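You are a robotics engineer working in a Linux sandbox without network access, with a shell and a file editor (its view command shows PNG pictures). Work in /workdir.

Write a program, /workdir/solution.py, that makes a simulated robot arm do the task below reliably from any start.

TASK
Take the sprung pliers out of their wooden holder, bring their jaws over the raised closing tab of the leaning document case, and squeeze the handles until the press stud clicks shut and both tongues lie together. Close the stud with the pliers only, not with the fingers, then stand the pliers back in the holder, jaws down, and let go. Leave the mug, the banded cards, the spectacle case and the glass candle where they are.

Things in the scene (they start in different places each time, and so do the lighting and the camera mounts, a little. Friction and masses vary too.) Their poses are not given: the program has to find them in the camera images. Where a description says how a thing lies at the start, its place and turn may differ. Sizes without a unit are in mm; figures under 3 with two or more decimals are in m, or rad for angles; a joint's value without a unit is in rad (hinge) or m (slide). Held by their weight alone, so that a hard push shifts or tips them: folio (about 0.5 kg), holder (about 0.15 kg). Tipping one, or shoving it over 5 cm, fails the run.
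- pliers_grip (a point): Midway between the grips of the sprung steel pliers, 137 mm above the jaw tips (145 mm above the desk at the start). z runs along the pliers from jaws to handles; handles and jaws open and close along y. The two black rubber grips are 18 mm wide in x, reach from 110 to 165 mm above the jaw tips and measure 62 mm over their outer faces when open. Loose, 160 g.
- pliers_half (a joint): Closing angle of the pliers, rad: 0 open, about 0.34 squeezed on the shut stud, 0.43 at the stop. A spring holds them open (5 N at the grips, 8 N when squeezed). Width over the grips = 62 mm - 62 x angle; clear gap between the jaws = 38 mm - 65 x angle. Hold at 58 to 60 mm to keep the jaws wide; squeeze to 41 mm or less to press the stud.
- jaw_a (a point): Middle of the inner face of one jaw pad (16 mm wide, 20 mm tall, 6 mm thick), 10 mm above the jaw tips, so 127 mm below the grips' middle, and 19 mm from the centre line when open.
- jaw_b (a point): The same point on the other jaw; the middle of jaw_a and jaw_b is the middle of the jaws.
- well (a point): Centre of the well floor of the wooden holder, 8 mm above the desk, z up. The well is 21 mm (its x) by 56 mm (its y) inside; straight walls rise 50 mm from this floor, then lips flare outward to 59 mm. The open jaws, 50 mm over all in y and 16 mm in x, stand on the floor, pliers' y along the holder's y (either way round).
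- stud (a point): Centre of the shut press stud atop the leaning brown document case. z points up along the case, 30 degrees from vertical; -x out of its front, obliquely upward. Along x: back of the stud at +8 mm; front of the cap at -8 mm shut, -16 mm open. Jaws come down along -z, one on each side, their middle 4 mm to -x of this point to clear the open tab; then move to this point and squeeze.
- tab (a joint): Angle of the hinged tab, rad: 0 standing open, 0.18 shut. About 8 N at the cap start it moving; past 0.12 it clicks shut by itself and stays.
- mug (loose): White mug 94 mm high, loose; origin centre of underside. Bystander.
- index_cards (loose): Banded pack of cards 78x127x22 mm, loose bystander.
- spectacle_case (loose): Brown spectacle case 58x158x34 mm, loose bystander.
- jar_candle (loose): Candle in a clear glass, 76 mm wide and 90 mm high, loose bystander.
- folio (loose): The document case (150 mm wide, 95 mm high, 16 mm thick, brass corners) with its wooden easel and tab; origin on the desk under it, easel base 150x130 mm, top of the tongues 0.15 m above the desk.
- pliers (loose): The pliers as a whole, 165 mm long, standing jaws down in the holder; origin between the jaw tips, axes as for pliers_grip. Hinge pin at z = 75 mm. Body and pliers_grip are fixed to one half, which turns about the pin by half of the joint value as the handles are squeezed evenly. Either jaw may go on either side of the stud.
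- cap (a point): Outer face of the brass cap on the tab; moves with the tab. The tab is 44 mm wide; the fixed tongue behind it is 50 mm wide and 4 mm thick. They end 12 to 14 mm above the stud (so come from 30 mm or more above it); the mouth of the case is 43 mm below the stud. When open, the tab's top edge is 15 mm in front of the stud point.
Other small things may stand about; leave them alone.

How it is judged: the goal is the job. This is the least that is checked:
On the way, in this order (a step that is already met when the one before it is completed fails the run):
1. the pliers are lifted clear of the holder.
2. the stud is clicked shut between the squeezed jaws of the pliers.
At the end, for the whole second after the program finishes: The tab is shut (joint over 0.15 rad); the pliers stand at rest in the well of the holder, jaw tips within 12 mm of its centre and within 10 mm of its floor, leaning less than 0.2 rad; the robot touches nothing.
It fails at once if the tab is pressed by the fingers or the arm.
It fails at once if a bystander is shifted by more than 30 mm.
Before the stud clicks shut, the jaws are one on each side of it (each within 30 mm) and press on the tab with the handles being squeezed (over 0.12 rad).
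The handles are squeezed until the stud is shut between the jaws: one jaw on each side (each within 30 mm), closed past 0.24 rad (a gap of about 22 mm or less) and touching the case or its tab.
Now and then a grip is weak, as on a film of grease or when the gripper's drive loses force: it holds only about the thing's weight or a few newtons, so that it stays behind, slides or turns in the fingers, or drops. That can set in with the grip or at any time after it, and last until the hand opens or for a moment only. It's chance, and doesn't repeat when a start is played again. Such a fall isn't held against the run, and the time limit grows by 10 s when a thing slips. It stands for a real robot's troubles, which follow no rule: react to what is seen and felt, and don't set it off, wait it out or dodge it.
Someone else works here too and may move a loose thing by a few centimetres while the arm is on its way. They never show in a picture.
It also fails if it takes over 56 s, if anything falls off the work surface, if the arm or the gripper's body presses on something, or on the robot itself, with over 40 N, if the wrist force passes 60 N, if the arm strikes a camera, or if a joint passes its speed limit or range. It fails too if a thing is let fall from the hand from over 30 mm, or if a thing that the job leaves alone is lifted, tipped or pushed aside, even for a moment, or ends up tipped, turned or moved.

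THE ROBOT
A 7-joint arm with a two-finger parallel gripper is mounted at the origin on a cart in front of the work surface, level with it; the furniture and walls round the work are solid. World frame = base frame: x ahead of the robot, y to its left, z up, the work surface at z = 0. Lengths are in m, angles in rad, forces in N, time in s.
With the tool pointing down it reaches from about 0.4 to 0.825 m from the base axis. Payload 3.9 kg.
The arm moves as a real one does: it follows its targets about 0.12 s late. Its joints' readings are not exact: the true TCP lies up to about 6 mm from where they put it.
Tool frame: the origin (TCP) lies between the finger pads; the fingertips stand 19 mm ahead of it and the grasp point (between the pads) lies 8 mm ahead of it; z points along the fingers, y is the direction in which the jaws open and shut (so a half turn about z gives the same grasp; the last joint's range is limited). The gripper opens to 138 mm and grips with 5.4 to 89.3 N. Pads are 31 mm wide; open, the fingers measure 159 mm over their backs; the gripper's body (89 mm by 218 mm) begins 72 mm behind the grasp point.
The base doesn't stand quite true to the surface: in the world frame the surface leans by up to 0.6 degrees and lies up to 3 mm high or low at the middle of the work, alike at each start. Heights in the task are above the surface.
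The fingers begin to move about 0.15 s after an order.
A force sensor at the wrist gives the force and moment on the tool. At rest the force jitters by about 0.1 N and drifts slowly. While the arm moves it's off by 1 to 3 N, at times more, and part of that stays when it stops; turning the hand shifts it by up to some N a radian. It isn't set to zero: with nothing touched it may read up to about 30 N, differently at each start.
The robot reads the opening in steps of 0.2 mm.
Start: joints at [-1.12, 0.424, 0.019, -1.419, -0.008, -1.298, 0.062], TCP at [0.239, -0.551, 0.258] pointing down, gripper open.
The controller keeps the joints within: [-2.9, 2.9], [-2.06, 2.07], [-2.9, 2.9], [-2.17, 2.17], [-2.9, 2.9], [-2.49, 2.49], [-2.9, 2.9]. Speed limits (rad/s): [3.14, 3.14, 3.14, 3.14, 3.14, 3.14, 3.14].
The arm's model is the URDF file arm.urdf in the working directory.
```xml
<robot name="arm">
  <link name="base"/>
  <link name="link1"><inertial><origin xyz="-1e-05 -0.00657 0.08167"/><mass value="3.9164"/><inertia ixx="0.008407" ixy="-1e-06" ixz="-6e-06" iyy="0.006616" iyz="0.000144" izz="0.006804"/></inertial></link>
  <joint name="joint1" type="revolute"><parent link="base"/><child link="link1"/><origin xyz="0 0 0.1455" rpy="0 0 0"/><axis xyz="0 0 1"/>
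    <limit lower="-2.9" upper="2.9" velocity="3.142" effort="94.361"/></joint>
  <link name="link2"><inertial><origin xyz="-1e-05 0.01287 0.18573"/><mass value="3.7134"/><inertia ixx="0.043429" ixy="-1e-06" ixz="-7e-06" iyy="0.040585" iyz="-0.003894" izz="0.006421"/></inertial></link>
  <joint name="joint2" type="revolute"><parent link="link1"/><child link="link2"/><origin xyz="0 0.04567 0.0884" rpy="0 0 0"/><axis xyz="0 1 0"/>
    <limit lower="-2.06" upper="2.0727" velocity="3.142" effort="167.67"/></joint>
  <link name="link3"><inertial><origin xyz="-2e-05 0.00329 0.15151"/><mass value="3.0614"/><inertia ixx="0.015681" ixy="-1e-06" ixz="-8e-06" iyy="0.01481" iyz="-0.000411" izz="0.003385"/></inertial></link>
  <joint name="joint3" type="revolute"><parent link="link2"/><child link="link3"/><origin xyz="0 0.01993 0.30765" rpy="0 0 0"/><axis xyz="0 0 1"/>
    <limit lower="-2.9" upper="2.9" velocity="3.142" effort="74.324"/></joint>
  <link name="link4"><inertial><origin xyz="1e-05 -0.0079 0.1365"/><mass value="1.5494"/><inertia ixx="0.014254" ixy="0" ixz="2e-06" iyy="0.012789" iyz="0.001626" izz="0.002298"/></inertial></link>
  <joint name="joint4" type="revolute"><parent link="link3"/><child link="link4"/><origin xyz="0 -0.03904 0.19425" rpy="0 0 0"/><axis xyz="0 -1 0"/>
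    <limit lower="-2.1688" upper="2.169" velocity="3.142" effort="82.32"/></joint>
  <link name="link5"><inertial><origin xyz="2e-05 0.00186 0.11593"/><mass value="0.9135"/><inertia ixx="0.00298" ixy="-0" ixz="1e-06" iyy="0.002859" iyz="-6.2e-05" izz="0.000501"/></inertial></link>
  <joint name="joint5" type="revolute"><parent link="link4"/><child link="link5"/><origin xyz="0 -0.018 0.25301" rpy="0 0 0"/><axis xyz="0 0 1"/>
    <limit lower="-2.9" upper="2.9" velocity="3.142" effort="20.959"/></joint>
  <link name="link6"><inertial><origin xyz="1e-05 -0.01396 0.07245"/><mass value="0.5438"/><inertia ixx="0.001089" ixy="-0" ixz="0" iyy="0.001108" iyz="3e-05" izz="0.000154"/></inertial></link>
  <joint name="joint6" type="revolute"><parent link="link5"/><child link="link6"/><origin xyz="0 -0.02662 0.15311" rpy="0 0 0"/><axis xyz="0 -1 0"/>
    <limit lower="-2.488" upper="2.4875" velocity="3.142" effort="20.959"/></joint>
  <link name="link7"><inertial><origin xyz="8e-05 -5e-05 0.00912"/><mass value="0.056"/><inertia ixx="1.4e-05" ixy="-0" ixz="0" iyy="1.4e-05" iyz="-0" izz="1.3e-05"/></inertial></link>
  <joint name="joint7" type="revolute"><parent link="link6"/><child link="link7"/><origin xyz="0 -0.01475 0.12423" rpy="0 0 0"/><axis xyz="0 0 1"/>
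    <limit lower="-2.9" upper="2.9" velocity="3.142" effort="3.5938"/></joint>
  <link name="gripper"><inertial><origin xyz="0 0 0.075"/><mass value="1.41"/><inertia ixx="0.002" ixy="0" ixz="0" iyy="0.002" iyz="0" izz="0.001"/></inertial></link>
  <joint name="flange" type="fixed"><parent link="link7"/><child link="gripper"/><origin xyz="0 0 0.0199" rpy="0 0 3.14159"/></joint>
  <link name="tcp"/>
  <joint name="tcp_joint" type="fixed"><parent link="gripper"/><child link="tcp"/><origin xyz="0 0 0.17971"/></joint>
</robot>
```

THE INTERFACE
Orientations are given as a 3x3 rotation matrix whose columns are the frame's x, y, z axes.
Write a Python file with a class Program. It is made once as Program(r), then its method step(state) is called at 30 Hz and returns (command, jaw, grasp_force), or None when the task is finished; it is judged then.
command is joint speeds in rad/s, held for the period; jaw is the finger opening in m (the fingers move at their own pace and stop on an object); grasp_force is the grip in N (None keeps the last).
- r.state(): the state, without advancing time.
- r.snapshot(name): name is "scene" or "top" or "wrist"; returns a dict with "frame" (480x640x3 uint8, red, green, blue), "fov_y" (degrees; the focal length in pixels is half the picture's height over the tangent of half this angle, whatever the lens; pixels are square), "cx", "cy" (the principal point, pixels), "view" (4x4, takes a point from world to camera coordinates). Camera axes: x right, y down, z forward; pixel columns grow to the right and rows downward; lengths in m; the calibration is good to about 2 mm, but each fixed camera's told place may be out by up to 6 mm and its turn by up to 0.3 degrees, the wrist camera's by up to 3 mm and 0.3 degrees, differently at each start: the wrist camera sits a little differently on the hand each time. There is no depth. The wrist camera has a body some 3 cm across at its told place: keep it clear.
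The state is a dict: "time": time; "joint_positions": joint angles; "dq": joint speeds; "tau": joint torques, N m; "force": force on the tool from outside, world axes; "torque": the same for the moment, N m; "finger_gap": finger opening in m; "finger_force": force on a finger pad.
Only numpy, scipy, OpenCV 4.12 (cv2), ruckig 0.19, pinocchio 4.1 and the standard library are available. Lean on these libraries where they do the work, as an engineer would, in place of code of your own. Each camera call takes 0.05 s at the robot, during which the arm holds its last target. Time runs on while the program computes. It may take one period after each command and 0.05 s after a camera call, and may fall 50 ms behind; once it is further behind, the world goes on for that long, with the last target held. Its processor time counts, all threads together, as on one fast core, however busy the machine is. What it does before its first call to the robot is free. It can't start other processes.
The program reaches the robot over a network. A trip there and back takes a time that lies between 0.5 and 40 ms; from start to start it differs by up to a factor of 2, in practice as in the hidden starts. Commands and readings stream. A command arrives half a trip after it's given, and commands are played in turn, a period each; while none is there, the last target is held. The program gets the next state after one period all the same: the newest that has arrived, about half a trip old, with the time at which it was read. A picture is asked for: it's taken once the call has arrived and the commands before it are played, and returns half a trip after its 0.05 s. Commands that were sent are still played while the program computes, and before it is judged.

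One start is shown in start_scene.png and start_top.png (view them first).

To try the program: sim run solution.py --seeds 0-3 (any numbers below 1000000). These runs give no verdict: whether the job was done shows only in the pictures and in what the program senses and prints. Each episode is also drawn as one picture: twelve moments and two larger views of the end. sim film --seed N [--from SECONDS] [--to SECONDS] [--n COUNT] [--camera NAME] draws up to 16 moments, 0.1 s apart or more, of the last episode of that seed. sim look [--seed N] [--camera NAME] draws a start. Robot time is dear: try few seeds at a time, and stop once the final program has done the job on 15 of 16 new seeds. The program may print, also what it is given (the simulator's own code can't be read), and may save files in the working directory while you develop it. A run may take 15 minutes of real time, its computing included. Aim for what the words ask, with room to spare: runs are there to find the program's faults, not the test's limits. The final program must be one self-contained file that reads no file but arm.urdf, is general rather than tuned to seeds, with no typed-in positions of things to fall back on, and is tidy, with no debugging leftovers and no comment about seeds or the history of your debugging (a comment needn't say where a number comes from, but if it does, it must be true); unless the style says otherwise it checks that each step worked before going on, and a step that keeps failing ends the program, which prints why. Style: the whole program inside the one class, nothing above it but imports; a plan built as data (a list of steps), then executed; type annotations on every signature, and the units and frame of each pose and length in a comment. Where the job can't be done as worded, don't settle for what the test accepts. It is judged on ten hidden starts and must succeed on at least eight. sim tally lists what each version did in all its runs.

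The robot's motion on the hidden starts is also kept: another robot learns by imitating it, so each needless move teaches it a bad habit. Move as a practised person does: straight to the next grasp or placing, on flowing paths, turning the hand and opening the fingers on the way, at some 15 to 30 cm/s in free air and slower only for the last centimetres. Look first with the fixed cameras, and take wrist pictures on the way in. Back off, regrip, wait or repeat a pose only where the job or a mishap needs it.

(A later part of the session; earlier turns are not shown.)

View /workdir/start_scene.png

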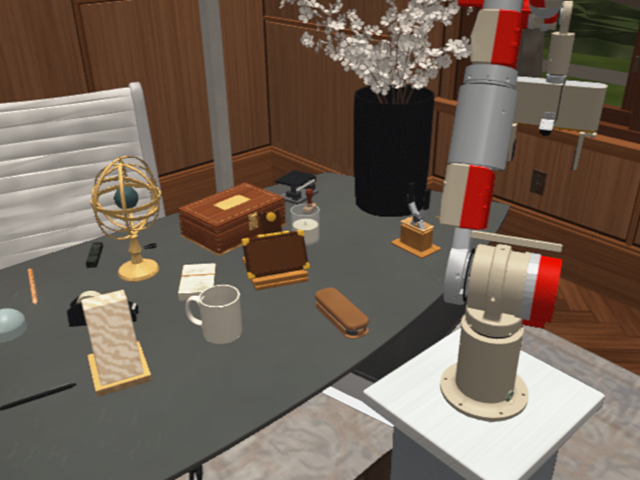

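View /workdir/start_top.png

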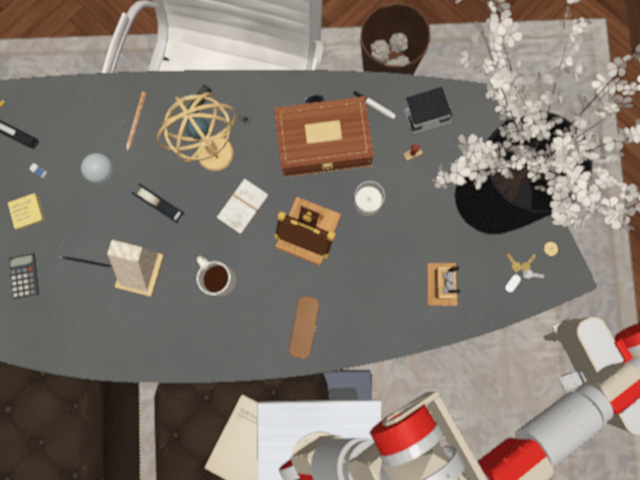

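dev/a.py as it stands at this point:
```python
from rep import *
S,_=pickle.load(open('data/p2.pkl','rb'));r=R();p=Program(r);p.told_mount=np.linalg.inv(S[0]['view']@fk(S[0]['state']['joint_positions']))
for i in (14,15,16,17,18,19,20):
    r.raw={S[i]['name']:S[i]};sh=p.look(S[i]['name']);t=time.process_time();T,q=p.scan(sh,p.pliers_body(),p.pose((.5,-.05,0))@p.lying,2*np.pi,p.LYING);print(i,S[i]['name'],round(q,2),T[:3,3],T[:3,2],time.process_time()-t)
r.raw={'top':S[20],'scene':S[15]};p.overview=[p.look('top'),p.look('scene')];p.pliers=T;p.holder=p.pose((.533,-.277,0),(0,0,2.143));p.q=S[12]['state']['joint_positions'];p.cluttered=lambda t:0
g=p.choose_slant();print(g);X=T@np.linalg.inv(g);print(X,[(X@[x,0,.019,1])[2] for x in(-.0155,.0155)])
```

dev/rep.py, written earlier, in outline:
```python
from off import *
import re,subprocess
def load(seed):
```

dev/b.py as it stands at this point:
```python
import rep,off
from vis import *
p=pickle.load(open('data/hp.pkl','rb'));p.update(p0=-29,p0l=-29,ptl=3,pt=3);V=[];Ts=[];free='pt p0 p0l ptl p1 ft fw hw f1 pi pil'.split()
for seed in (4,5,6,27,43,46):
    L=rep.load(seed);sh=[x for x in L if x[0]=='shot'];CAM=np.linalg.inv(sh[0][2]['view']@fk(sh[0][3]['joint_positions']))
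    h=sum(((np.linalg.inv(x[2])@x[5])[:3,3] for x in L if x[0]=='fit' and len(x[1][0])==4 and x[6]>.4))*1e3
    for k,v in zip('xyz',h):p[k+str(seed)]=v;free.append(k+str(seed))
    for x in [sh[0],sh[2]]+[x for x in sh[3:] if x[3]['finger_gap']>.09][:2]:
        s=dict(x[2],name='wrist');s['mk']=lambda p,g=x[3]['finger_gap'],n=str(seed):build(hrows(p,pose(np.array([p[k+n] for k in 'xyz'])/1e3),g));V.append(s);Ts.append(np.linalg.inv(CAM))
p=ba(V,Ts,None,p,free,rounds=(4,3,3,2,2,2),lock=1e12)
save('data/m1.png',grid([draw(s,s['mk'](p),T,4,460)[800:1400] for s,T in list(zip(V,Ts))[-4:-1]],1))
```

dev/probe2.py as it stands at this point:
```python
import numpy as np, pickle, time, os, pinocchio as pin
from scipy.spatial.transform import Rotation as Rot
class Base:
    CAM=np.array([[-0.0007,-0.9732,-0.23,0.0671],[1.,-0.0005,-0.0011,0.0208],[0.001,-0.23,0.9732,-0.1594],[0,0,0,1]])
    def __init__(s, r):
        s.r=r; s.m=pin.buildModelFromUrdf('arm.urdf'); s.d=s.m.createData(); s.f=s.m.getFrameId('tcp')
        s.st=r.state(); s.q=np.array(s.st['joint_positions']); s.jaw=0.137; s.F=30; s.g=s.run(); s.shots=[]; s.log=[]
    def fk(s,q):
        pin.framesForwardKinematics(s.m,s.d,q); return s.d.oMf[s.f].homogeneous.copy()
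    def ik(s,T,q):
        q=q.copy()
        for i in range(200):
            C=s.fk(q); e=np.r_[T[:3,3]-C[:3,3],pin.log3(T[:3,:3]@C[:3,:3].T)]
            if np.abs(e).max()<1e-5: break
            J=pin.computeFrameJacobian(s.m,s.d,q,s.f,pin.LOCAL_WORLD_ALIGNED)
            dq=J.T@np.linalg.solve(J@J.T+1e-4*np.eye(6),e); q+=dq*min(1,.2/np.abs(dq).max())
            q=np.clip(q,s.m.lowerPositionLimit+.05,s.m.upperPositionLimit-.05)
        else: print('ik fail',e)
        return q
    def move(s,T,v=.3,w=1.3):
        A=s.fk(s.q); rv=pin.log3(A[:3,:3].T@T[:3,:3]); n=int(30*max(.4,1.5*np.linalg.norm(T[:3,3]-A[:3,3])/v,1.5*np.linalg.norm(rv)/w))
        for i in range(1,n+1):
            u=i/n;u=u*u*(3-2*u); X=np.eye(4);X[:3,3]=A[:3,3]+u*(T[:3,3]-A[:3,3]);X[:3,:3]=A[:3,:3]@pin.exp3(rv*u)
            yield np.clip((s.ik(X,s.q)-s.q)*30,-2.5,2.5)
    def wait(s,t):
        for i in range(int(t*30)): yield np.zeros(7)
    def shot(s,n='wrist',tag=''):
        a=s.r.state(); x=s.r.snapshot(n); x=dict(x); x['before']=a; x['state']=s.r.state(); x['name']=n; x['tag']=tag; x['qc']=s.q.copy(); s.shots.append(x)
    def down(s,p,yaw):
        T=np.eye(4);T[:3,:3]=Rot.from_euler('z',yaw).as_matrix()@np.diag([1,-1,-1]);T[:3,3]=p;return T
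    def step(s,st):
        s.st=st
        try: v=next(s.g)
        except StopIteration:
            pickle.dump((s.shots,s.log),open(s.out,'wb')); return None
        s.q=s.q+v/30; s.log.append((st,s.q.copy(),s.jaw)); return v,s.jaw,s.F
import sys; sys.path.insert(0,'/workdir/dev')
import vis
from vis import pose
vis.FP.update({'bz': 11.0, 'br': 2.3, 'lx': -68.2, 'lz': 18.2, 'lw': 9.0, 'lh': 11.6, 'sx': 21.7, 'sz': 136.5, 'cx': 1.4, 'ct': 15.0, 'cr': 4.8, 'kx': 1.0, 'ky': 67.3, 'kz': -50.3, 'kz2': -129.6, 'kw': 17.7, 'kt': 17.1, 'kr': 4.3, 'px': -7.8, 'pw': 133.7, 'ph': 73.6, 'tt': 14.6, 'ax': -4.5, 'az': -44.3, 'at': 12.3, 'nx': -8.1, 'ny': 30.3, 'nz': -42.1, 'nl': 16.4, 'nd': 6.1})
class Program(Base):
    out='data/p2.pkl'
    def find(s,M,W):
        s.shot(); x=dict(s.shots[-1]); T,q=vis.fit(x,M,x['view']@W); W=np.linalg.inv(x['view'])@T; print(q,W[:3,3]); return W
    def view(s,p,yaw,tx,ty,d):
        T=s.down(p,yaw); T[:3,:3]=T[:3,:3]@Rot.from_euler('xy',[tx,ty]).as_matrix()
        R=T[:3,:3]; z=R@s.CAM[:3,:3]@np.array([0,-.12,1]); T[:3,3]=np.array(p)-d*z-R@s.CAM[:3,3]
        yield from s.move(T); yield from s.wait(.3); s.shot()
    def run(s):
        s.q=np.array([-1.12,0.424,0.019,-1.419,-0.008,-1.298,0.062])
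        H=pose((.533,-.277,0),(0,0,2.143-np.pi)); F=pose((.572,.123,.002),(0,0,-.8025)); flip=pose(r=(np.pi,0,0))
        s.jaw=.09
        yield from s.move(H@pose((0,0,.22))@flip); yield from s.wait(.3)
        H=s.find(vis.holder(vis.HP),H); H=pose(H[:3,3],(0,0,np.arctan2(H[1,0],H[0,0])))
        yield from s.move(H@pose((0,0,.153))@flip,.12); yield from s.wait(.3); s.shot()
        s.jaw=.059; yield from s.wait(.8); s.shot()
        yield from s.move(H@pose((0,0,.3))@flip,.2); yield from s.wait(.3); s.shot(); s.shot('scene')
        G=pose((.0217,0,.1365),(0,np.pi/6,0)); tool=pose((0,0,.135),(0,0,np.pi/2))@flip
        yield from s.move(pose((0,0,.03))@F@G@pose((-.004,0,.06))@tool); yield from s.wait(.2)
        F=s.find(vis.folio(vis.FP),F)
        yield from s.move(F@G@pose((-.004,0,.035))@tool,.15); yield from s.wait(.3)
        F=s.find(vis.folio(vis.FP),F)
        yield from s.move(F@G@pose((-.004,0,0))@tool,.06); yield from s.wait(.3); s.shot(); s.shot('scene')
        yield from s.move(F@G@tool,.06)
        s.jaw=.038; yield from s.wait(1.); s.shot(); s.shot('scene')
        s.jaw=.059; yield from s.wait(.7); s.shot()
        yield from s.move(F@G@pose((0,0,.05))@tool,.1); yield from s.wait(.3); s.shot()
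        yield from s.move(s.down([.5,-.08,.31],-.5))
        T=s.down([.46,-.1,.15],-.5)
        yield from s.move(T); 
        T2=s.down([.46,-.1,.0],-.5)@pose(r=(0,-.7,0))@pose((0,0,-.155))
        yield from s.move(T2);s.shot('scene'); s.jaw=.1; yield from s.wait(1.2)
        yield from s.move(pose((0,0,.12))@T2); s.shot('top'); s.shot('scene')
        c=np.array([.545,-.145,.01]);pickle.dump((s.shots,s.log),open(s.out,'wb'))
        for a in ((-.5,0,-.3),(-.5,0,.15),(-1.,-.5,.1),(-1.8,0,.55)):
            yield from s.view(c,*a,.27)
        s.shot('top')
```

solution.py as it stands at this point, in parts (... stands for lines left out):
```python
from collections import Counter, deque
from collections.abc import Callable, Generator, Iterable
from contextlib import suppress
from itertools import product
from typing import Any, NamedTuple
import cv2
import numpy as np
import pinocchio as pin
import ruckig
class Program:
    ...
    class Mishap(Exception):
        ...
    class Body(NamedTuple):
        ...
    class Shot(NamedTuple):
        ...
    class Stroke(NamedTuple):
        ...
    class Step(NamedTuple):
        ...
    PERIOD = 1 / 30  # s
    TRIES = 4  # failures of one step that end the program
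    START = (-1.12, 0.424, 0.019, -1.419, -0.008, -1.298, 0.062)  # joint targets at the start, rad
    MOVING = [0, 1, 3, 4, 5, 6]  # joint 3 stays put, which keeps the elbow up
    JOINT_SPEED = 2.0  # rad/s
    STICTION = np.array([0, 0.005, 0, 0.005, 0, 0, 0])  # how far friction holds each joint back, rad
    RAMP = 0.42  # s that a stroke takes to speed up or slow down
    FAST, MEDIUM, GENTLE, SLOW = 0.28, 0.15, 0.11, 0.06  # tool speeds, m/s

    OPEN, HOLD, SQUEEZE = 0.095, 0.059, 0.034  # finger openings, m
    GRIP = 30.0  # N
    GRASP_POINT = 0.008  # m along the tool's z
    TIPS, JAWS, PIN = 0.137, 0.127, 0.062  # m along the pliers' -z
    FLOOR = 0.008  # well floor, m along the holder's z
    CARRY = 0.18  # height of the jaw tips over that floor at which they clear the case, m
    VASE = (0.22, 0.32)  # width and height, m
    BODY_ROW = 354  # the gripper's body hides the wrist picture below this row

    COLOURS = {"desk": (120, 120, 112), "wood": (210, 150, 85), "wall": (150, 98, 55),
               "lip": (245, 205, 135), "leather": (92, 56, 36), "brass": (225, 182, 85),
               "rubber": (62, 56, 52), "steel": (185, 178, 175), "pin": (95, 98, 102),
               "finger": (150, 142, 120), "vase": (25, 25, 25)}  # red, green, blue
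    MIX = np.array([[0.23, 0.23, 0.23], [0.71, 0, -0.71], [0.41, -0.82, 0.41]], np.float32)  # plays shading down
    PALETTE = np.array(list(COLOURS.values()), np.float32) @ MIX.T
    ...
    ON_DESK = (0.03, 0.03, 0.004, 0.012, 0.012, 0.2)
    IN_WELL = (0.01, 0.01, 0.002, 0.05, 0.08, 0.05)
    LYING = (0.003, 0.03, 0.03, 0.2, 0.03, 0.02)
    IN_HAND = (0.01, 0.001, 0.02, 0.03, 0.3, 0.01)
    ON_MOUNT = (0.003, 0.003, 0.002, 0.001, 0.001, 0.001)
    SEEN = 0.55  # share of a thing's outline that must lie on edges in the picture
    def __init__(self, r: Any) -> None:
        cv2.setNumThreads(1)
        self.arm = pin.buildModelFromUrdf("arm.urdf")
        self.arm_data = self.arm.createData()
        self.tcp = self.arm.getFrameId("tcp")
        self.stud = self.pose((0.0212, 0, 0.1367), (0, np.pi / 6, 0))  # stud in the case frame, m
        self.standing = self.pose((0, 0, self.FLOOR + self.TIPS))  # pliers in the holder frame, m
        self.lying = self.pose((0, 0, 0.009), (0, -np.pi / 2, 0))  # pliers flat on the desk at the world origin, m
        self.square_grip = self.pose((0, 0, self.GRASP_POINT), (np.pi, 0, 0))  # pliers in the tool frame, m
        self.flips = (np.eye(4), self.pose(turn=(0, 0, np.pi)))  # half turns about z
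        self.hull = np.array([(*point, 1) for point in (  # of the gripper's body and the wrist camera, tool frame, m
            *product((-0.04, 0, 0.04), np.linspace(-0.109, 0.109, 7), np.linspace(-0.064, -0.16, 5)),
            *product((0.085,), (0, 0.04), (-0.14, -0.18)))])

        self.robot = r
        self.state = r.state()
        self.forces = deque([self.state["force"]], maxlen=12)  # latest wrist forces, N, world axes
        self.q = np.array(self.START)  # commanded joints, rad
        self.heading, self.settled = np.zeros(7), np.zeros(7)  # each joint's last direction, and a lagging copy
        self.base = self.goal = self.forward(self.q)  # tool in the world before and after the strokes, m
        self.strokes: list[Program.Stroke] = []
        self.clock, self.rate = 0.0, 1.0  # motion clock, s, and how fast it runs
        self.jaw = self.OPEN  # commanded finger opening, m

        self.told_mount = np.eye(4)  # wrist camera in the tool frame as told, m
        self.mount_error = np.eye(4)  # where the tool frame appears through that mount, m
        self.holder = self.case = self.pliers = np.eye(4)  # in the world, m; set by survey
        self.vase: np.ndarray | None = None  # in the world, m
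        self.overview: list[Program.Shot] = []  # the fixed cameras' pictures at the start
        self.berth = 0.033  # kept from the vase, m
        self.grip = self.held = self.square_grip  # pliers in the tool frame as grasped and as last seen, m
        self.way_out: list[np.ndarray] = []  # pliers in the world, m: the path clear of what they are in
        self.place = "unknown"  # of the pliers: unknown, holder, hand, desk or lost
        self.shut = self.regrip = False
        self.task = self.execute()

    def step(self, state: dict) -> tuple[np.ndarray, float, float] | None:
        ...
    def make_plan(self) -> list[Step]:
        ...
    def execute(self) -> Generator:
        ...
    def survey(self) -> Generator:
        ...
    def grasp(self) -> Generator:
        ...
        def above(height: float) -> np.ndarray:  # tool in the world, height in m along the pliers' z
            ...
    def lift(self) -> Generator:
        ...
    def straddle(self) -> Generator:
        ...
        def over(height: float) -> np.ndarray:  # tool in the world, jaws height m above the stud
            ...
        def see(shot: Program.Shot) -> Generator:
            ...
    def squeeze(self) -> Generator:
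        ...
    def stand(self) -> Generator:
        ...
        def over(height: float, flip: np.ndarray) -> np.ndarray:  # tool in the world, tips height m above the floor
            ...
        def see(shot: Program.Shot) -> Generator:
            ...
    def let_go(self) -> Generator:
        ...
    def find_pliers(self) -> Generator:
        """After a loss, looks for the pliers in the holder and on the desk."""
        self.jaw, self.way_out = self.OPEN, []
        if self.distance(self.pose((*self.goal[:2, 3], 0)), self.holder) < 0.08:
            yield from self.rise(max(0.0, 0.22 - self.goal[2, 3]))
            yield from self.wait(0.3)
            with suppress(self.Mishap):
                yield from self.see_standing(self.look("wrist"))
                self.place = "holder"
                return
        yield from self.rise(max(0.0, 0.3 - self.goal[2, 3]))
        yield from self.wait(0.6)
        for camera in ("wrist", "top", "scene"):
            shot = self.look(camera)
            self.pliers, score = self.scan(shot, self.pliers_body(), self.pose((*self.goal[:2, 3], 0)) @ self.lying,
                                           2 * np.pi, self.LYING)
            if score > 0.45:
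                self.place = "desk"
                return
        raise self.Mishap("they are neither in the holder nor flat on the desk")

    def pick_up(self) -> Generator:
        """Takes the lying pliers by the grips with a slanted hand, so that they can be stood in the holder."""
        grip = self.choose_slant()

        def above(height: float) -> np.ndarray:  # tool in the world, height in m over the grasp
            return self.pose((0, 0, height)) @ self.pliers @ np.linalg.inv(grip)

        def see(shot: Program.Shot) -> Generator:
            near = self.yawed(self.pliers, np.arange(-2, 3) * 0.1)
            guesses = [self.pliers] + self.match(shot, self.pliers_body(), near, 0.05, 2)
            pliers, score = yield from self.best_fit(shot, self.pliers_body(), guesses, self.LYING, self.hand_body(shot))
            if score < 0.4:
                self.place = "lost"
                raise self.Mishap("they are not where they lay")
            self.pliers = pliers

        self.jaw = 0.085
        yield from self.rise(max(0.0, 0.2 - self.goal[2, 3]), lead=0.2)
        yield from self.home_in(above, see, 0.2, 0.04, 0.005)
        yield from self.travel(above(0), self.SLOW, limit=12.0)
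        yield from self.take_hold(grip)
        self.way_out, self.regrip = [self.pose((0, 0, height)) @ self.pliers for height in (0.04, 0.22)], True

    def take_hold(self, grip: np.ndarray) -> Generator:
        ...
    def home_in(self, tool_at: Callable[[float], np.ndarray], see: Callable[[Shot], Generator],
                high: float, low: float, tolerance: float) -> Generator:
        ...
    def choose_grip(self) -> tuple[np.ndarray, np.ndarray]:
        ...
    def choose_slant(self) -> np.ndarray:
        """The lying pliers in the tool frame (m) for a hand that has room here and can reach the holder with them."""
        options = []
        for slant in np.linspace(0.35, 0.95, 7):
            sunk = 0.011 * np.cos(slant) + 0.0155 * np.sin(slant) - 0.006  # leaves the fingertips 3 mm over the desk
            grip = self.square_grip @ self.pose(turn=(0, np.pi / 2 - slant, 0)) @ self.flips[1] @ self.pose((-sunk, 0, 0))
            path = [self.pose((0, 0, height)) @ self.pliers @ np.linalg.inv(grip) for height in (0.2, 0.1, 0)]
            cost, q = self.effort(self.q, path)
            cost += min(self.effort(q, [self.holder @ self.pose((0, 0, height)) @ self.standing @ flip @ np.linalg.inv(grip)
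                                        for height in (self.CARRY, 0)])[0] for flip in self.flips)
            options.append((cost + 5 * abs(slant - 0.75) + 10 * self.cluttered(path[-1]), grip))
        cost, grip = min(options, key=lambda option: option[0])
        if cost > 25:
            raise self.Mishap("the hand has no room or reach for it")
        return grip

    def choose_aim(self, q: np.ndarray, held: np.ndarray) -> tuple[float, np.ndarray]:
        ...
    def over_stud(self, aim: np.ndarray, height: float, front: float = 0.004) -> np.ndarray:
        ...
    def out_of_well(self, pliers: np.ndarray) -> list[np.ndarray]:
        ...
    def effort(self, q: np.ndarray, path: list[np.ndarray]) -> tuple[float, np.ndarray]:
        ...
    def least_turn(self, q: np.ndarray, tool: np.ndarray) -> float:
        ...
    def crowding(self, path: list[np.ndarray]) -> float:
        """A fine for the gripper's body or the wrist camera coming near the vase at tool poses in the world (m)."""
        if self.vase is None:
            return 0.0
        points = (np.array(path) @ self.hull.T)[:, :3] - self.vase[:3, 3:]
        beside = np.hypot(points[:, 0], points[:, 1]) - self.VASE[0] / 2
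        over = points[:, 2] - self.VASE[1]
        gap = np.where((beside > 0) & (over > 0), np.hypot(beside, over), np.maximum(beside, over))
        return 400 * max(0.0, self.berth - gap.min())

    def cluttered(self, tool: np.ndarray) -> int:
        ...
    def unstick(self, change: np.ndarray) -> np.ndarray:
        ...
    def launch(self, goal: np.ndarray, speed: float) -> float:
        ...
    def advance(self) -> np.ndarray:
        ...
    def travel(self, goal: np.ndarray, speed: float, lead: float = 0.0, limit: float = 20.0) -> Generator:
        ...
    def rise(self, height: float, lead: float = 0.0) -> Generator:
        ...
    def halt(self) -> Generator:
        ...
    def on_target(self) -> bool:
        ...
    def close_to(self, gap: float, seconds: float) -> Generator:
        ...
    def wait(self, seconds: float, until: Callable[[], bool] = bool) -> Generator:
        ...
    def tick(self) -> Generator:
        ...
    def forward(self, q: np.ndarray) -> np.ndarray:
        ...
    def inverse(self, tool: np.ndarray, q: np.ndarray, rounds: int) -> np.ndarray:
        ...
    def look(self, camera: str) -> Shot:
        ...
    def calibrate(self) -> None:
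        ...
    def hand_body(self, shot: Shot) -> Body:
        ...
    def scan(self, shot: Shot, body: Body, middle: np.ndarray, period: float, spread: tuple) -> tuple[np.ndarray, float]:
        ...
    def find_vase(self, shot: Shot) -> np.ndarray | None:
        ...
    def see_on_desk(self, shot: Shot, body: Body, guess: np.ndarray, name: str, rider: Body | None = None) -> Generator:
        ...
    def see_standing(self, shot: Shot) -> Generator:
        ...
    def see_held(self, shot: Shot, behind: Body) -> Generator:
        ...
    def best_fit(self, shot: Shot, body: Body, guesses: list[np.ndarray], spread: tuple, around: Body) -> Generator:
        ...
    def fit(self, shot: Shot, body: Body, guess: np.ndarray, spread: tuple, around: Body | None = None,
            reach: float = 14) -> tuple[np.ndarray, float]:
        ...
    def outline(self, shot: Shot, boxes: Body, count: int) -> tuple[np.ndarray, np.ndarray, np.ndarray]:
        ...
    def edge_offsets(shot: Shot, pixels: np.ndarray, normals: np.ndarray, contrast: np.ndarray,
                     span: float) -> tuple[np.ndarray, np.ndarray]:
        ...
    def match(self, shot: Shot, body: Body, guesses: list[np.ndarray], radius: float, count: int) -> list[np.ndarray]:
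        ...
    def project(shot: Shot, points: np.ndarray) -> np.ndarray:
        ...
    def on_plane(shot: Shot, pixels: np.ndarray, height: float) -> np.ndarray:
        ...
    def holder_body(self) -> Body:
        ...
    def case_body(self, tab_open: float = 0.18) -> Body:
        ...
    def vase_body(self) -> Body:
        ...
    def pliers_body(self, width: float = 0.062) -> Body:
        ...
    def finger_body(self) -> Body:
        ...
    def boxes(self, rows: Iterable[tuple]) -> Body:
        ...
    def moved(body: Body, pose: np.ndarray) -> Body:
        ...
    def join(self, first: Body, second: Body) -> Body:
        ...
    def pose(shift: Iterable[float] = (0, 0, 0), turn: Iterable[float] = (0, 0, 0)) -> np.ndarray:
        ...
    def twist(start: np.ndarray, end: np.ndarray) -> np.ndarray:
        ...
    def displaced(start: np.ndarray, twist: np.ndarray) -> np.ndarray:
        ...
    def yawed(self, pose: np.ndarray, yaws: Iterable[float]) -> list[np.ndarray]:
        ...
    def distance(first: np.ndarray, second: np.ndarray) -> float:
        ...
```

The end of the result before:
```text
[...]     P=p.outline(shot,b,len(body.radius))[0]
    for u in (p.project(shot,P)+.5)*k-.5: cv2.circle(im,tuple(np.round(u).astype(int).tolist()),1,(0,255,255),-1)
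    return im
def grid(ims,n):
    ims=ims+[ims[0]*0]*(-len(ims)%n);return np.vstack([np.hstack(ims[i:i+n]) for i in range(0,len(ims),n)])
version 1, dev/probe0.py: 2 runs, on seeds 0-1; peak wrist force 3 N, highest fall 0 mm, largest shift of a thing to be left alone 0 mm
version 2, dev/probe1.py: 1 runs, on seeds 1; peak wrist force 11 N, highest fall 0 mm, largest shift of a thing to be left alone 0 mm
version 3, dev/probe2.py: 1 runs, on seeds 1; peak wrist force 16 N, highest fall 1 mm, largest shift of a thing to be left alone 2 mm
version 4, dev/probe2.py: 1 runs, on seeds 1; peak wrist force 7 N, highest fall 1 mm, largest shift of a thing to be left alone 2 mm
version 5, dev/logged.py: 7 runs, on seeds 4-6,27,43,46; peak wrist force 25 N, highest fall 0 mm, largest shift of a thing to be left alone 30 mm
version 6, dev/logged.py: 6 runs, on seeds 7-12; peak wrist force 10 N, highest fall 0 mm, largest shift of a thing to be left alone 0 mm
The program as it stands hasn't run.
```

```bash
cd /workdir && python3 - <<'E'
s=open('solution.py').read()
def rep(a,b):
    global s
    assert s.count(a)==1,a
    s=s.replace(a,b)
rep("self.pose(turn=(0, np.pi / 2 - slant, 0)) @ self.flips[1] @ self.pose((-sunk, 0, 0))","self.pose(turn=(0, slant - np.pi / 2, 0)) @ self.pose((-sunk, 0, 0))")
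rep("        self.berth = 0.033  # kept from the vase, m\n","")
rep("self.berth","self.BERTH")
rep("    VASE = (0.22, 0.32)  # width and height, m\n","    VASE = (0.22, 0.32)  # width and height, m\n    BERTH = 0.033  # kept from the vase, m\n")
a=s.index("        yield from self.rise(max(0.0, 0.3 - self.goal[2, 3]))");b=s.index("    def pick_up")
s=s[:a]+'''        spot = self.pose((*self.goal[:2, 3], 0)) @ self.lying
        yield from self.rise(max(0.0, 0.3 - self.goal[2, 3]))
        for tool in (self.goal, self.pose((0, 0, 0.05)) @ self.forward(self.START)):  # from here, then out of the way
            yield from self.travel(tool, self.FAST)
            yield from self.wait(0.3)
            for camera in ("top", "wrist", "scene"):
                self.pliers, score = self.scan(self.look(camera), self.pliers_body(), spot, 2 * np.pi, self.LYING)
                if score > self.SEEN:
                    self.place = "desk"
                    return
        raise self.Mishap("they are neither in the holder nor flat on the desk")

'''+s[b:]
open('solution.py','w').write(s)
E
cat > dev/fault.py <<'E'
import sys,importlib,json; sys.path.insert(0,'/workdir'); sys.path.insert(0,'/workdir/dev')
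import numpy as np, logged
importlib.reload(logged)
class Program(logged.Program):
    """faults: [kind, phase, delay, duration]; taken in turn from data/faults.json"""
    def __init__(s,r):
        L=json.load(open('/workdir/data/faults.json'));s.f=L.pop(0);json.dump(L,open('/workdir/data/faults.json','w'));print('FAULT',s.f)
        s.t0=None;s.n=0;s.last='';s.cnt={};super().__init__(r)
    def survey(s):
        yield from super().survey()
        if s.f[0]=='moved':
            a,b=s.f[1],s.f[2]
            s.holder=s.displaced(s.holder,np.array([a[0],a[1],0,0,0,a[2]]));s.case=s.displaced(s.case,np.array([b[0],b[1],0,0,0,b[2]]));s.pliers=s.holder@s.standing
    def step(s,st):
        k=s.f[0];g=s.task.gi_yieldfrom;ph=g.__name__ if g else ''
        if k!='moved' and s.t0 is None and ph==s.f[1]: s.t0=st['time']+s.f[2]
        on=s.t0 is not None and s.t0<=st['time']<s.t0+s.f[3]
        if k=='slide' and s.t0 is not None and s.t0<=st['time']<s.t0+s.f[3]+.45: st=dict(st,finger_force=max(st['finger_force'],3))
        o=super().step(st)
        if o is None: return o
        if on and s.jaw<.07:
            if k in('drop','slide'): o=(o[0],s.f[4],o[2])
            if k=='weak': o=(o[0],o[1],5.4)
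        if s.jaw>.07 and on: s.t0=-99
        return o
E
python3 dev/a.py
echo '[["slide","lift",0.0,0.6,0.064],["drop","straddle",0.7,3,0.066],["drop","squeeze",0.1,3,0.064]]' > data/faults.json
python3 dev/rep.py run 13-15 dev/fault.py
```

```text
14 top 0.1 [ 0.3417 -0.3271  0.009 ] [-0.1164 -0.9932  0.0009] 0.13981186
15 scene 0.28 [ 1.2335 -1.1045  0.0105] [ 0.6803  0.7328 -0.0135] 0.13899162999999992
16 wrist 0.07 [ 0.7332 -0.03    0.0094] [ 0.6272  0.7788 -0.004 ] 0.37634934
17 wrist 0.89 [ 0.5741 -0.154   0.0096] [ 0.9361 -0.3517  0.0046] 0.29838969000000004
18 wrist 0.2 [ 0.4222 -0.1076  0.0091] [ 0.5887 -0.8083  0.    ] 0.36368672999999996
19 wrist 0.62 [ 0.5774 -0.1558  0.0068] [ 0.9349 -0.3549 -0.0032] 0.3631202499999999
20 top 0.93 [ 0.5674 -0.1487  0.0089] [ 0.934  -0.3573 -0.0031] 0.1317493999999999

seed 13: ran (11.89 s, 0.9 s of it while the program computed)
  peaks (forces smoothed over 0.04 s; joint_speed as a share of its limit): {'wrist_N': 7.65, 'joint_speed': 0.42}; upsets: ['folio was moved 32 mm at 2.7 s']
  printed:
    FAULT ['drop', 'straddle', 0.7, 3, 0.066]
    ID 3133_23037693
    6.2 s: could not bring the jaws over the tab: the pliers have left the hand
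    10.4 s: could not pick the pliers off the desk: the hand has no room or reach for it
    10.4 s: could not pick the pliers off the desk: the hand has no room or reach for it
    10.4 s: could not pick the pliers off the desk: the hand has no room or reach for it
    10.4 s: could not pick the pliers off the desk: the hand has no room or reach for it
    Giving up: 'pick the pliers off the desk' failed 4 times.
 0.0 t | desk17x3 0.87 [-1.1 0.1 1.2] [-0.3 -0.2 2.5] | desk12x3 0.98 [ 0.2 -3.9 1.5] [ 0.2 -0.2 0.4] | desk8x1 0.60 [ 1.1 -0.6 1.4] [-0.4 -1.1 -1.1]
 0.0 s
 2.4 w | desk17x1 0.92 [-4.9 6.1 -2.5] [-0.5 0.3 0.5] | well14x1 0.93 [ 0.3 -0.1 -0.5] [ 0. 0.2 -0.2]
 3.0 w | desk17x1 0.97 [ 0.1 -0.4 -2.7] [-0.6 0.2 -0.1] | well14x1 0.95 [ 0.1 -0. -0.5] [ 0. -0.2 -0.1]
 6.9 t | other14x3 0.15 [ 0. 19.6 3.3] [-7.1 0.1 0. ]
 6.9 w | other14x3 0.11 [ -0.4 -28.5 -9.8] [11.6 -0.1 -0. ]
 6.9 s | other14x3 0.31 [ 0.7 20.7 -6.6] [ 4.1 -0.5 -0. ]
 10.4 t | other14x3 0.95 [-0.1 -3. -4.1] [ 1.2 -0.2 -0.1]
   survey@0.0 grasp@0.4 lift@4.2 straddle@5.2 halt@6.2 find_pliers@6.4 @10.4 cpu [0.197 0.288 0.583] squeeze gap 0.059032
   no squeeze 'squeeze' is not in list
seed 14: ran (23.36 s, 0.32 s of it while the program computed)
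  peaks (forces smoothed over 0.04 s; joint_speed as a share of its limit): {'wrist_N': 8.42, 'joint_speed': 0.43}
  printed:
    FAULT ['slide', 'lift', 0.0, 0.6, 0.064]
    ID 3135_23037671
    6.5 s: could not bring the jaws over the tab: the pliers have left the hand
    22.1 s: the stud is shut and the pliers stand in the holder.
 0.0 t | desk17x3 0.85 [-0.8 1.1 0.9] [-0.2 -0. -0.9] | desk12x3 0.96 [-0.1 3.5 0.1] [ 0.1 -0.2 -3. ] | desk8x1 0.63 [ 3.4 -0.2 -1.4] [-0.2 -1. -2.6]
 0.0 s
 3.6 w | desk17x1 0.97 [-7. 1.7 -2.8] [-0.6 0.5 0.3] | well14x1 0.91 [ 0.2 -0.1 -0.3] [-0.1 0.1 0.1]
 4.2 w | desk17x1 0.96 [-0.1 0. -3. ] [-0.7 0.4 -0. ] | well14x1 0.94 [ 0.1 0. -0.4] [ 0.1 -0.1 -0.2]
 7.1 w | desk17x1 0.94 [-0.2 -0.5 -2.9] [-0.4 0.3 0.1] | well14x1 0.94 [ 0.3 -0. -0.2] [-0.2 0.2 -0.3]
 7.7 w | desk17x1 0.92 [ 0.1 0.1 -2.7] [-0.4 0.3 -0.1] | well14x1 0.95 [ 0.2 -0.1 -0.3] [-0.3 0.1 -0.2]
 8.3 w | desk17x1 0.96 [ 0.1 0.4 -3. ] [-0.4 0.4 0.1] | well14x1 0.93 [ 0.3 -0. -0.5] [-0.3 -0. -0.3]
 12.2 w | desk12x1 0.94 [ 7.2 1.6 -2.2] [ 0.7 -0.1 0.1] | hand14x28 0.60 [ 0.6 0.2 -1.5] [ 0.3 -0.8 0.1]
 13.7 w | desk12x1 0.87 [-1.1 -0.7 -2.6] [ 0.7 -0. -0.2] | hand14x1 0.69 [ 0.6 0.2 -2.3] [ 0.1 -0.3 0.2]
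 16.3 w
 18.7 w | desk3x1 0.75 [ 0.9 2.3 -3.9] [-0.3 0.4 -0.3] | hand14x1 0.81 [ 0.4 0. -0.3] [ 0.5 -0.8 0.4]
 19.5 w | desk3x1 0.92 [-0.7 -0.3 -3.5] [-0.3 0.6 -0. ] | hand14x1 0.88 [ 0.5 0. -1.5] [ 0.3 -0.1 0.4]
 21.9 w | desk17x1 0.85 [ 0.3 -0.1 -3.4] [-0.5 -0.4 0.2] | well14x1 0.92 [ 0. 0. -0.1] [0. 0.6 0. ]
   survey@0.0 grasp@0.4 lift@5.4 straddle@6.5 halt@6.5 find_pliers@6.7 grasp@7.3 lift@9.5 straddle@10.6 squeeze@15.5 lift@16.3 stand@16.9 let_go@20.9 @22.1 cpu [0.066 0.085 0.289] squeeze gap 0.040977
   jaw x while entering -5.4 -1.0 max pad force 4.7
seed 15: ran (24.27 s, 5.22 s of it while the program computed)
  peaks (forces smoothed over 0.04 s; joint_speed as a share of its limit): {'wrist_N': 6.28, 'joint_speed': 0.48}
  printed:
    FAULT ['drop', 'squeeze', 0.1, 3, 0.064]
    ID 3136_23037694
    10.4 s: could not squeeze the stud shut: the pliers have left the hand
    14.8 s: could not find the pliers: they are neither in the holder nor flat on the desk
    17.2 s: could not find the pliers: they are neither in the holder nor flat on the desk
    19.7 s: could not find the pliers: they are neither in the holder nor flat on the desk
    22.2 s: could not find the pliers: they are neither in the holder nor flat on the desk
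    Giving up: 'find the pliers' failed 4 times.
seed 13 drawn, picture: /workdir/pics/film_21_13.png
seed 14 drawn, picture: /workdir/pics/film_21_14.png
seed 15 drawn, picture: /workdir/pics/film_21_15.png
3 run
 0.0 t | desk17x3 0.84 [0. 4.4 1.3] [-0.3 -0. -4. ] | desk12x3 0.97 [0.7 2. 1. ] [0.1 0.1 3.2] | desk8x1 0.55 [ 4.5 1.6 -0.9] [-0. -0.9 -2.6]
 0.0 s
 3.5 w | desk17x3 0.66 [-6.1 1. 5.6] [ 0.2 -0.1 1.2] | well14x5 0.56 [-5.5 -0.8 -0.8] [-0.2 -2.5 -1.7]
 4.3 w | desk17x1 0.96 [-0.9 0.9 -2.8] [-0.9 -0.2 -0.9] | well14x1 0.90 [ 0.2 -0. -0.9] [ 0. -0.2 -0.1]
 8.0 w | desk12x1 0.79 [5.4 4. 1.2] [ 0.7 -0.4 0.8] | hand14x1 0.69 [ 1.8 -0.1 -1.9] [ 0.1 -0.4 0.3]
 8.6 w | desk12x1 0.93 [-3.2 -1.7 -2.3] [ 0.6 0.1 -0.4] | hand14x1 0.75 [ 1.8 -0.1 -2.7] [-0.1 -0.1 0.4]
 8.8 w | desk12x1 0.92 [ 0.1 -0.1 -1.8] [ 0.6 0.1 -0. ] | hand14x1 0.75 [ 1.7 -0.1 -2.7] [-0.1 -0. 0.6]
 11.6 t | other14x3 0.11 [ 0. -7.7 0.5] [1.2 0.1 0. ]
 11.6 w | other14x3 0.09 [0. 7.7 6.8] [-0.8 -0. -0. ]
 11.6 s | other14x3 0.23 [0.1 0.6 2.8] [ 1. -0.3 -0. ]
 14.8 t | other14x3 0.29 [ 0. 2.8 -5.9] [-2.7 -0.2 -0. ]
 14.8 w | other14x3 0.02 [-0.1 -3. -0. ] [ 6.7 0. -0. ]
 14.8 s | other14x3 0.16 [ 0.1 -1.9 -5.1] [0.2 0. 0.1]
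 16.0 t | other14x3 0.05 [ 0. -2.7 5.2] [ 1. 0. -0.]
 16.0 w | other14x3 0.03 [-0.1 0.3 -0.8] [ 3.4 0.1 -0. ]
 16.0 s | other14x3 0.14 [ 0.2 -19.1 -2.1] [10.2 0.1 -0. ]
 17.2 t | other14x3 0.14 [ 0.1 12.5 -2.6] [-1.6 -0.1 0. ]
 17.2 w | other14x3 0.02 [0. 2.5 3.3] [ 0.2 -0. 0. ]
 17.2 s | other14x3 0.15 [ 0.2 -19.8 -1.9] [11.1 0.1 0. ]
 18.5 t | other14x3 0.12 [ 0. 12.4 -4.1] [-1.6 -0.1 0. ]
 18.5 w | other14x3 0.03 [-0. -4.4 -1.1] [-2.4 -0. 0. ]
 18.5 s | other14x3 0.12 [ 0. -0.3 -0.3] [-0.3 -0.1 0.1]
 19.7 t | other14x3 0.12 [ 0. 12.2 -5. ] [-2.1 -0.1 0. ]
 19.7 w | other14x3 0.26 [ 0.3 -0.5 15.8] [-3.5 0. 0.1]
 19.7 s | other14x3 0.13 [ 0.2 -20. -2. ] [10.8 0.2 0. ]
 21.0 t | other14x3 0.12 [-0. 12.2 -5.2] [-1.9 -0. 0. ]
 21.0 w | other14x3 0.02 [-0. -3.7 -2.6] [-0.5 0. -0. ]
 21.0 s | other14x3 0.11 [ 0. -0.4 -0.1] [-0. -0.1 0.1]
 22.2 t | other14x3 0.12 [ 0. 12.3 -5.2] [-2.3 -0. 0. ]
 22.2 w | other14x3 0.03 [ 0. 1.9 -7.7] [-0.5 0. 0. ]
 22.2 s | other14x3 0.16 [ 0. -0.9 -1.1] [ 1.7 -0. 0.2]
   survey@0.0 grasp@0.4 lift@5.5 straddle@6.6 squeeze@10.0 halt@10.4 find_pliers@10.4 @22.2 cpu [0.731 0.732 0.765] squeeze gap 0.053537
   jaw x while entering -5.8 -2.1 max pad force 4.7
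Traceback (most recent call last):
  File "/workdir/dev/a.py", line 6, in <module>
    g=p.choose_slant();print(g);X=T@np.linalg.inv(g);print(X,[(X@[x,0,.019,1])[2] for x in(-.0155,.0155)])
  File "/workdir/solution.py", line 368, in choose_slant
    raise self.Mishap("the hand has no room or reach for it")
solution.Program.Mishap: the hand has no room or reach for it
```

View /workdir/pics/film_21_13.png

View /workdir/pics/film_21_15.png

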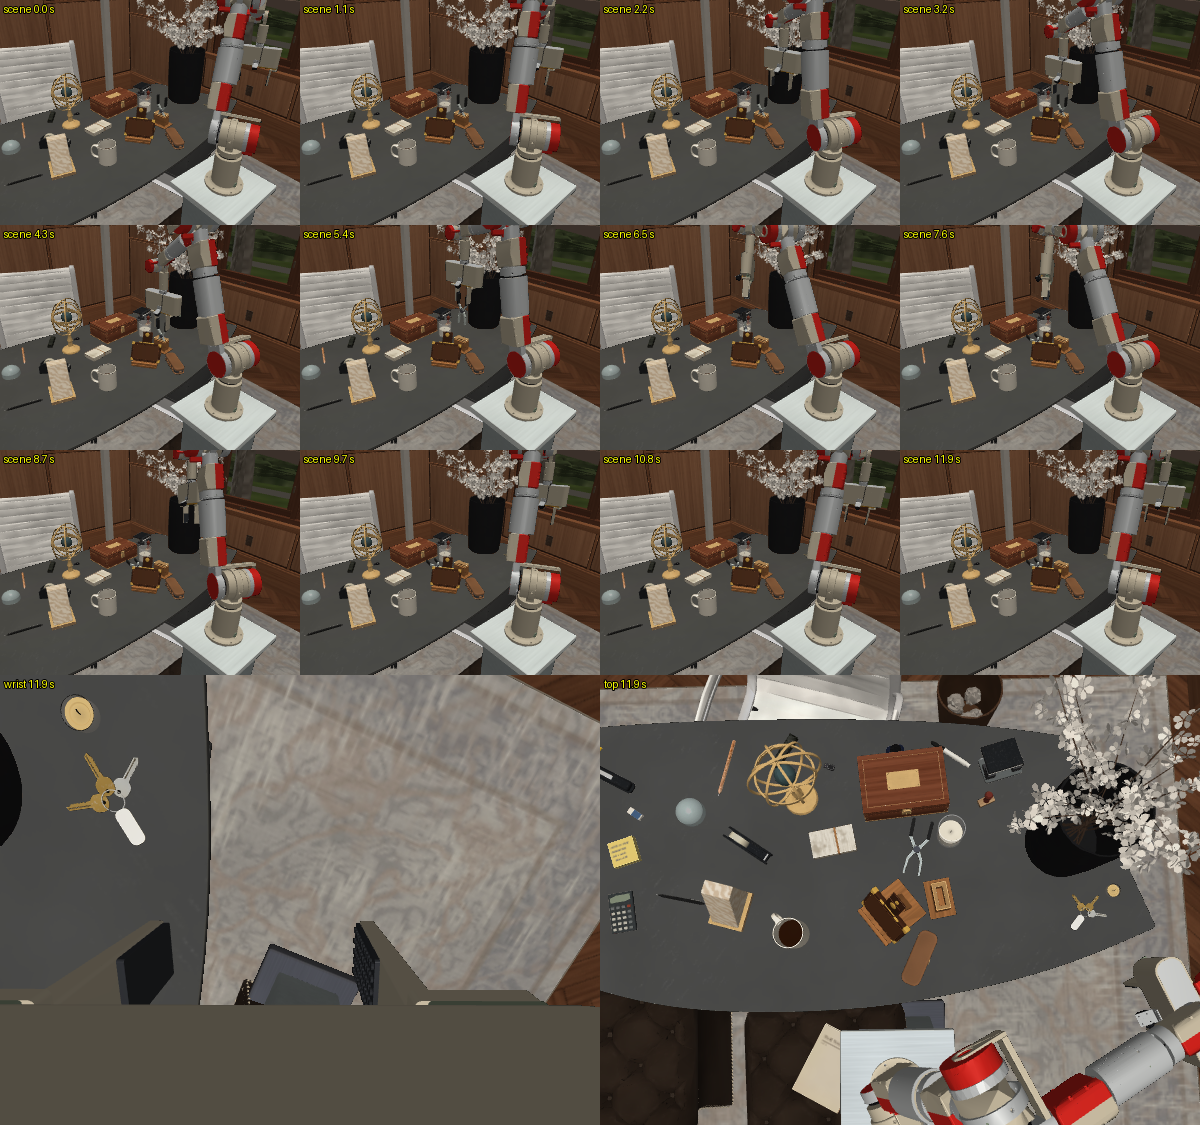

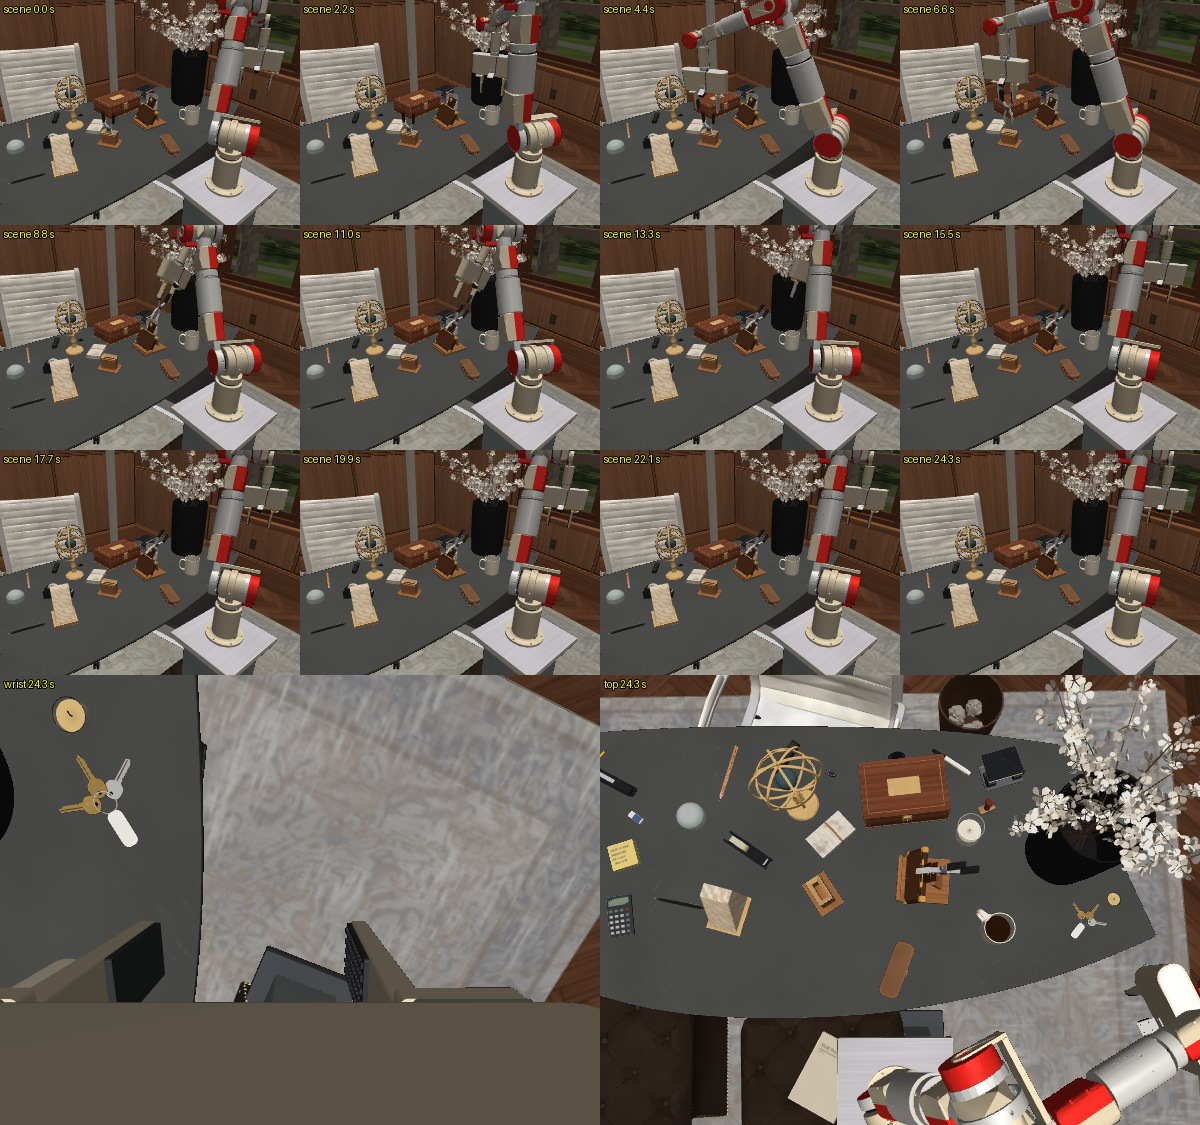

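```bash
cd /workdir && cat > dev/b.py <<'E'
from rep import *
from itertools import product
L=load(15);r=R();p=Program(r)
S=[x for x in L if x[0]=='shot'];F=[x for x in L if x[0]=='fit']
case=[x[5] for x in F if len(x[1][0])==12 and x[6]>.6][-1];hf=[x for x in F if x[3]==p.IN_HAND][-1]
x=[x for x in S if x[1]=='wrist' and x[3]['time']>11][0];f=[y for y in L[[i for i,z in enumerate(L) if z is x][0]:] if y[0]=='fit'][0]
raw=x[2];sh=p.Shot(cv2.transform(raw['frame'][:354].astype(np.float32),p.MIX),foc(raw),np.array([raw['cx'],raw['cy']]),f[7],f[8]);p.state=x[3]
print((np.linalg.inv(case@p.stud)@hf[5]).round(3))
around=p.join(p.hand_body(sh),p.moved(p.case_body(),case));res=[]
for lean,side,sl in product((0,.15,.3,.45),(0,.2,-.2),(0.015,.03)):
    g=case@p.stud@p.pose((0,0,-sl),(side,lean,0))@p.pose((0,0,p.JAWS),(0,0,np.pi/2))
    t=time.process_time();T,q=p.fit(sh,p.pliers_body(),g,(.01,.01,.015,.15,.15,.1),around,reach=14);res.append((q,T));M=np.linalg.inv(case@p.stud)@T@p.pose((0,0,-p.JAWS),(0,0,-np.pi/2))
    print(lean,side,sl,round(q,2),(M[:3,3]*1e3).round(1),pin.log3(M[:3,:3]).round(2),round(time.process_time()-t,3))
save('data/m.png',overlay(p,sh,p.pliers_body(),max(res,key=lambda a:a[0])[1],around))
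E
python3 dev/b.py
```

View /workdir/data/m.png

```text
[[-0.007 -1.    -0.008 -0.012]
 [ 1.    -0.007  0.002  0.003]
 [-0.002 -0.008  1.     0.167]
 [ 0.     0.     0.     1.   ]]
0 0 0.015 0.36 [ -0.9  -8.  -32.9] [-0.1   0.01  0.05] 0.005
0 0 0.03 0.38 [ -6.6 -12.4 -41.1] [-0.14  0.06 -0.06] 0.004
0 0.2 0.015 0.13 [ -7.2  -3.6 -10.1] [0.14 0.08 0.06] 0.005
0 0.2 0.03 0.14 [-11.8  12.9 -11.2] [ 0.31  0.2  -0.08] 0.004
0 -0.2 0.015 0.22 [ 17.8  -3.3 -11.2] [-0.2  -0.18  0.07] 0.004
0 -0.2 0.03 0.16 [18.3 -5.   0.9] [-0.27 -0.22  0.13] 0.004
0.15 0 0.015 0.89 [-11.3  -1.2 -24.6] [-0.01  0.28 -0.  ] 0.004
0.15 0 0.03 0.87 [-11.3  -1.3 -24.7] [-0.01  0.28 -0.  ] 0.004
0.15 0.2 0.015 0.16 [ -4.2   1.  -17.1] [ 0.22  0.17 -0.17] 0.004
0.15 0.2 0.03 0.19 [-15.6  17.3 -11.1] [ 0.32  0.26 -0.05] 0.004
0.15 -0.2 0.015 0.3 [ -8.  -11.1 -17.2] [-0.3   0.21 -0.03] 0.004
0.15 -0.2 0.03 0.31 [ -8.  -11.5 -17.4] [-0.3   0.21 -0.03] 0.004
0.3 0 0.015 0.63 [-11.4  -0.8 -25.6] [0.01 0.3  0.  ] 0.005
0.3 0 0.03 0.86 [-11.3  -1.3 -24.9] [-0.01  0.28 -0.  ] 0.005
0.3 0.2 0.015 0.15 [-9.3  2.9 -6.1] [ 0.19  0.38 -0.14] 0.005
0.3 0.2 0.03 0.67 [-11.3  -1.3 -27.2] [0.01 0.29 0.01] 0.005
0.3 -0.2 0.015 0.2 [ -7.5  -7.6 -14.4] [-0.24  0.34  0.05] 0.004
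0.3 -0.2 0.03 0.23 [ -8.7 -10.6 -24.8] [-0.25  0.35  0.02] 0.004
0.45 0 0.015 0.24 [ -9.5   0.4 -10.2] [ 0.06  0.53 -0.03] 0.004
0.45 0 0.03 0.37 [-11.3  -9.5 -20.6] [-0.13  0.57 -0.2 ] 0.004
0.45 0.2 0.015 0.26 [-10.1  -0.6 -17.5] [ 0.07  0.52 -0.02] 0.005
0.45 0.2 0.03 0.28 [-13.7  -3.9 -46.1] [0.1  0.51 0.01] 0.004
0.45 -0.2 0.015 0.16 [ -3.5  -3.1 -14.9] [-0.22  0.46  0.12] 0.004
0.45 -0.2 0.03 0.16 [ -5.1  -8.  -23.6] [-0.3   0.48  0.02] 0.004
```

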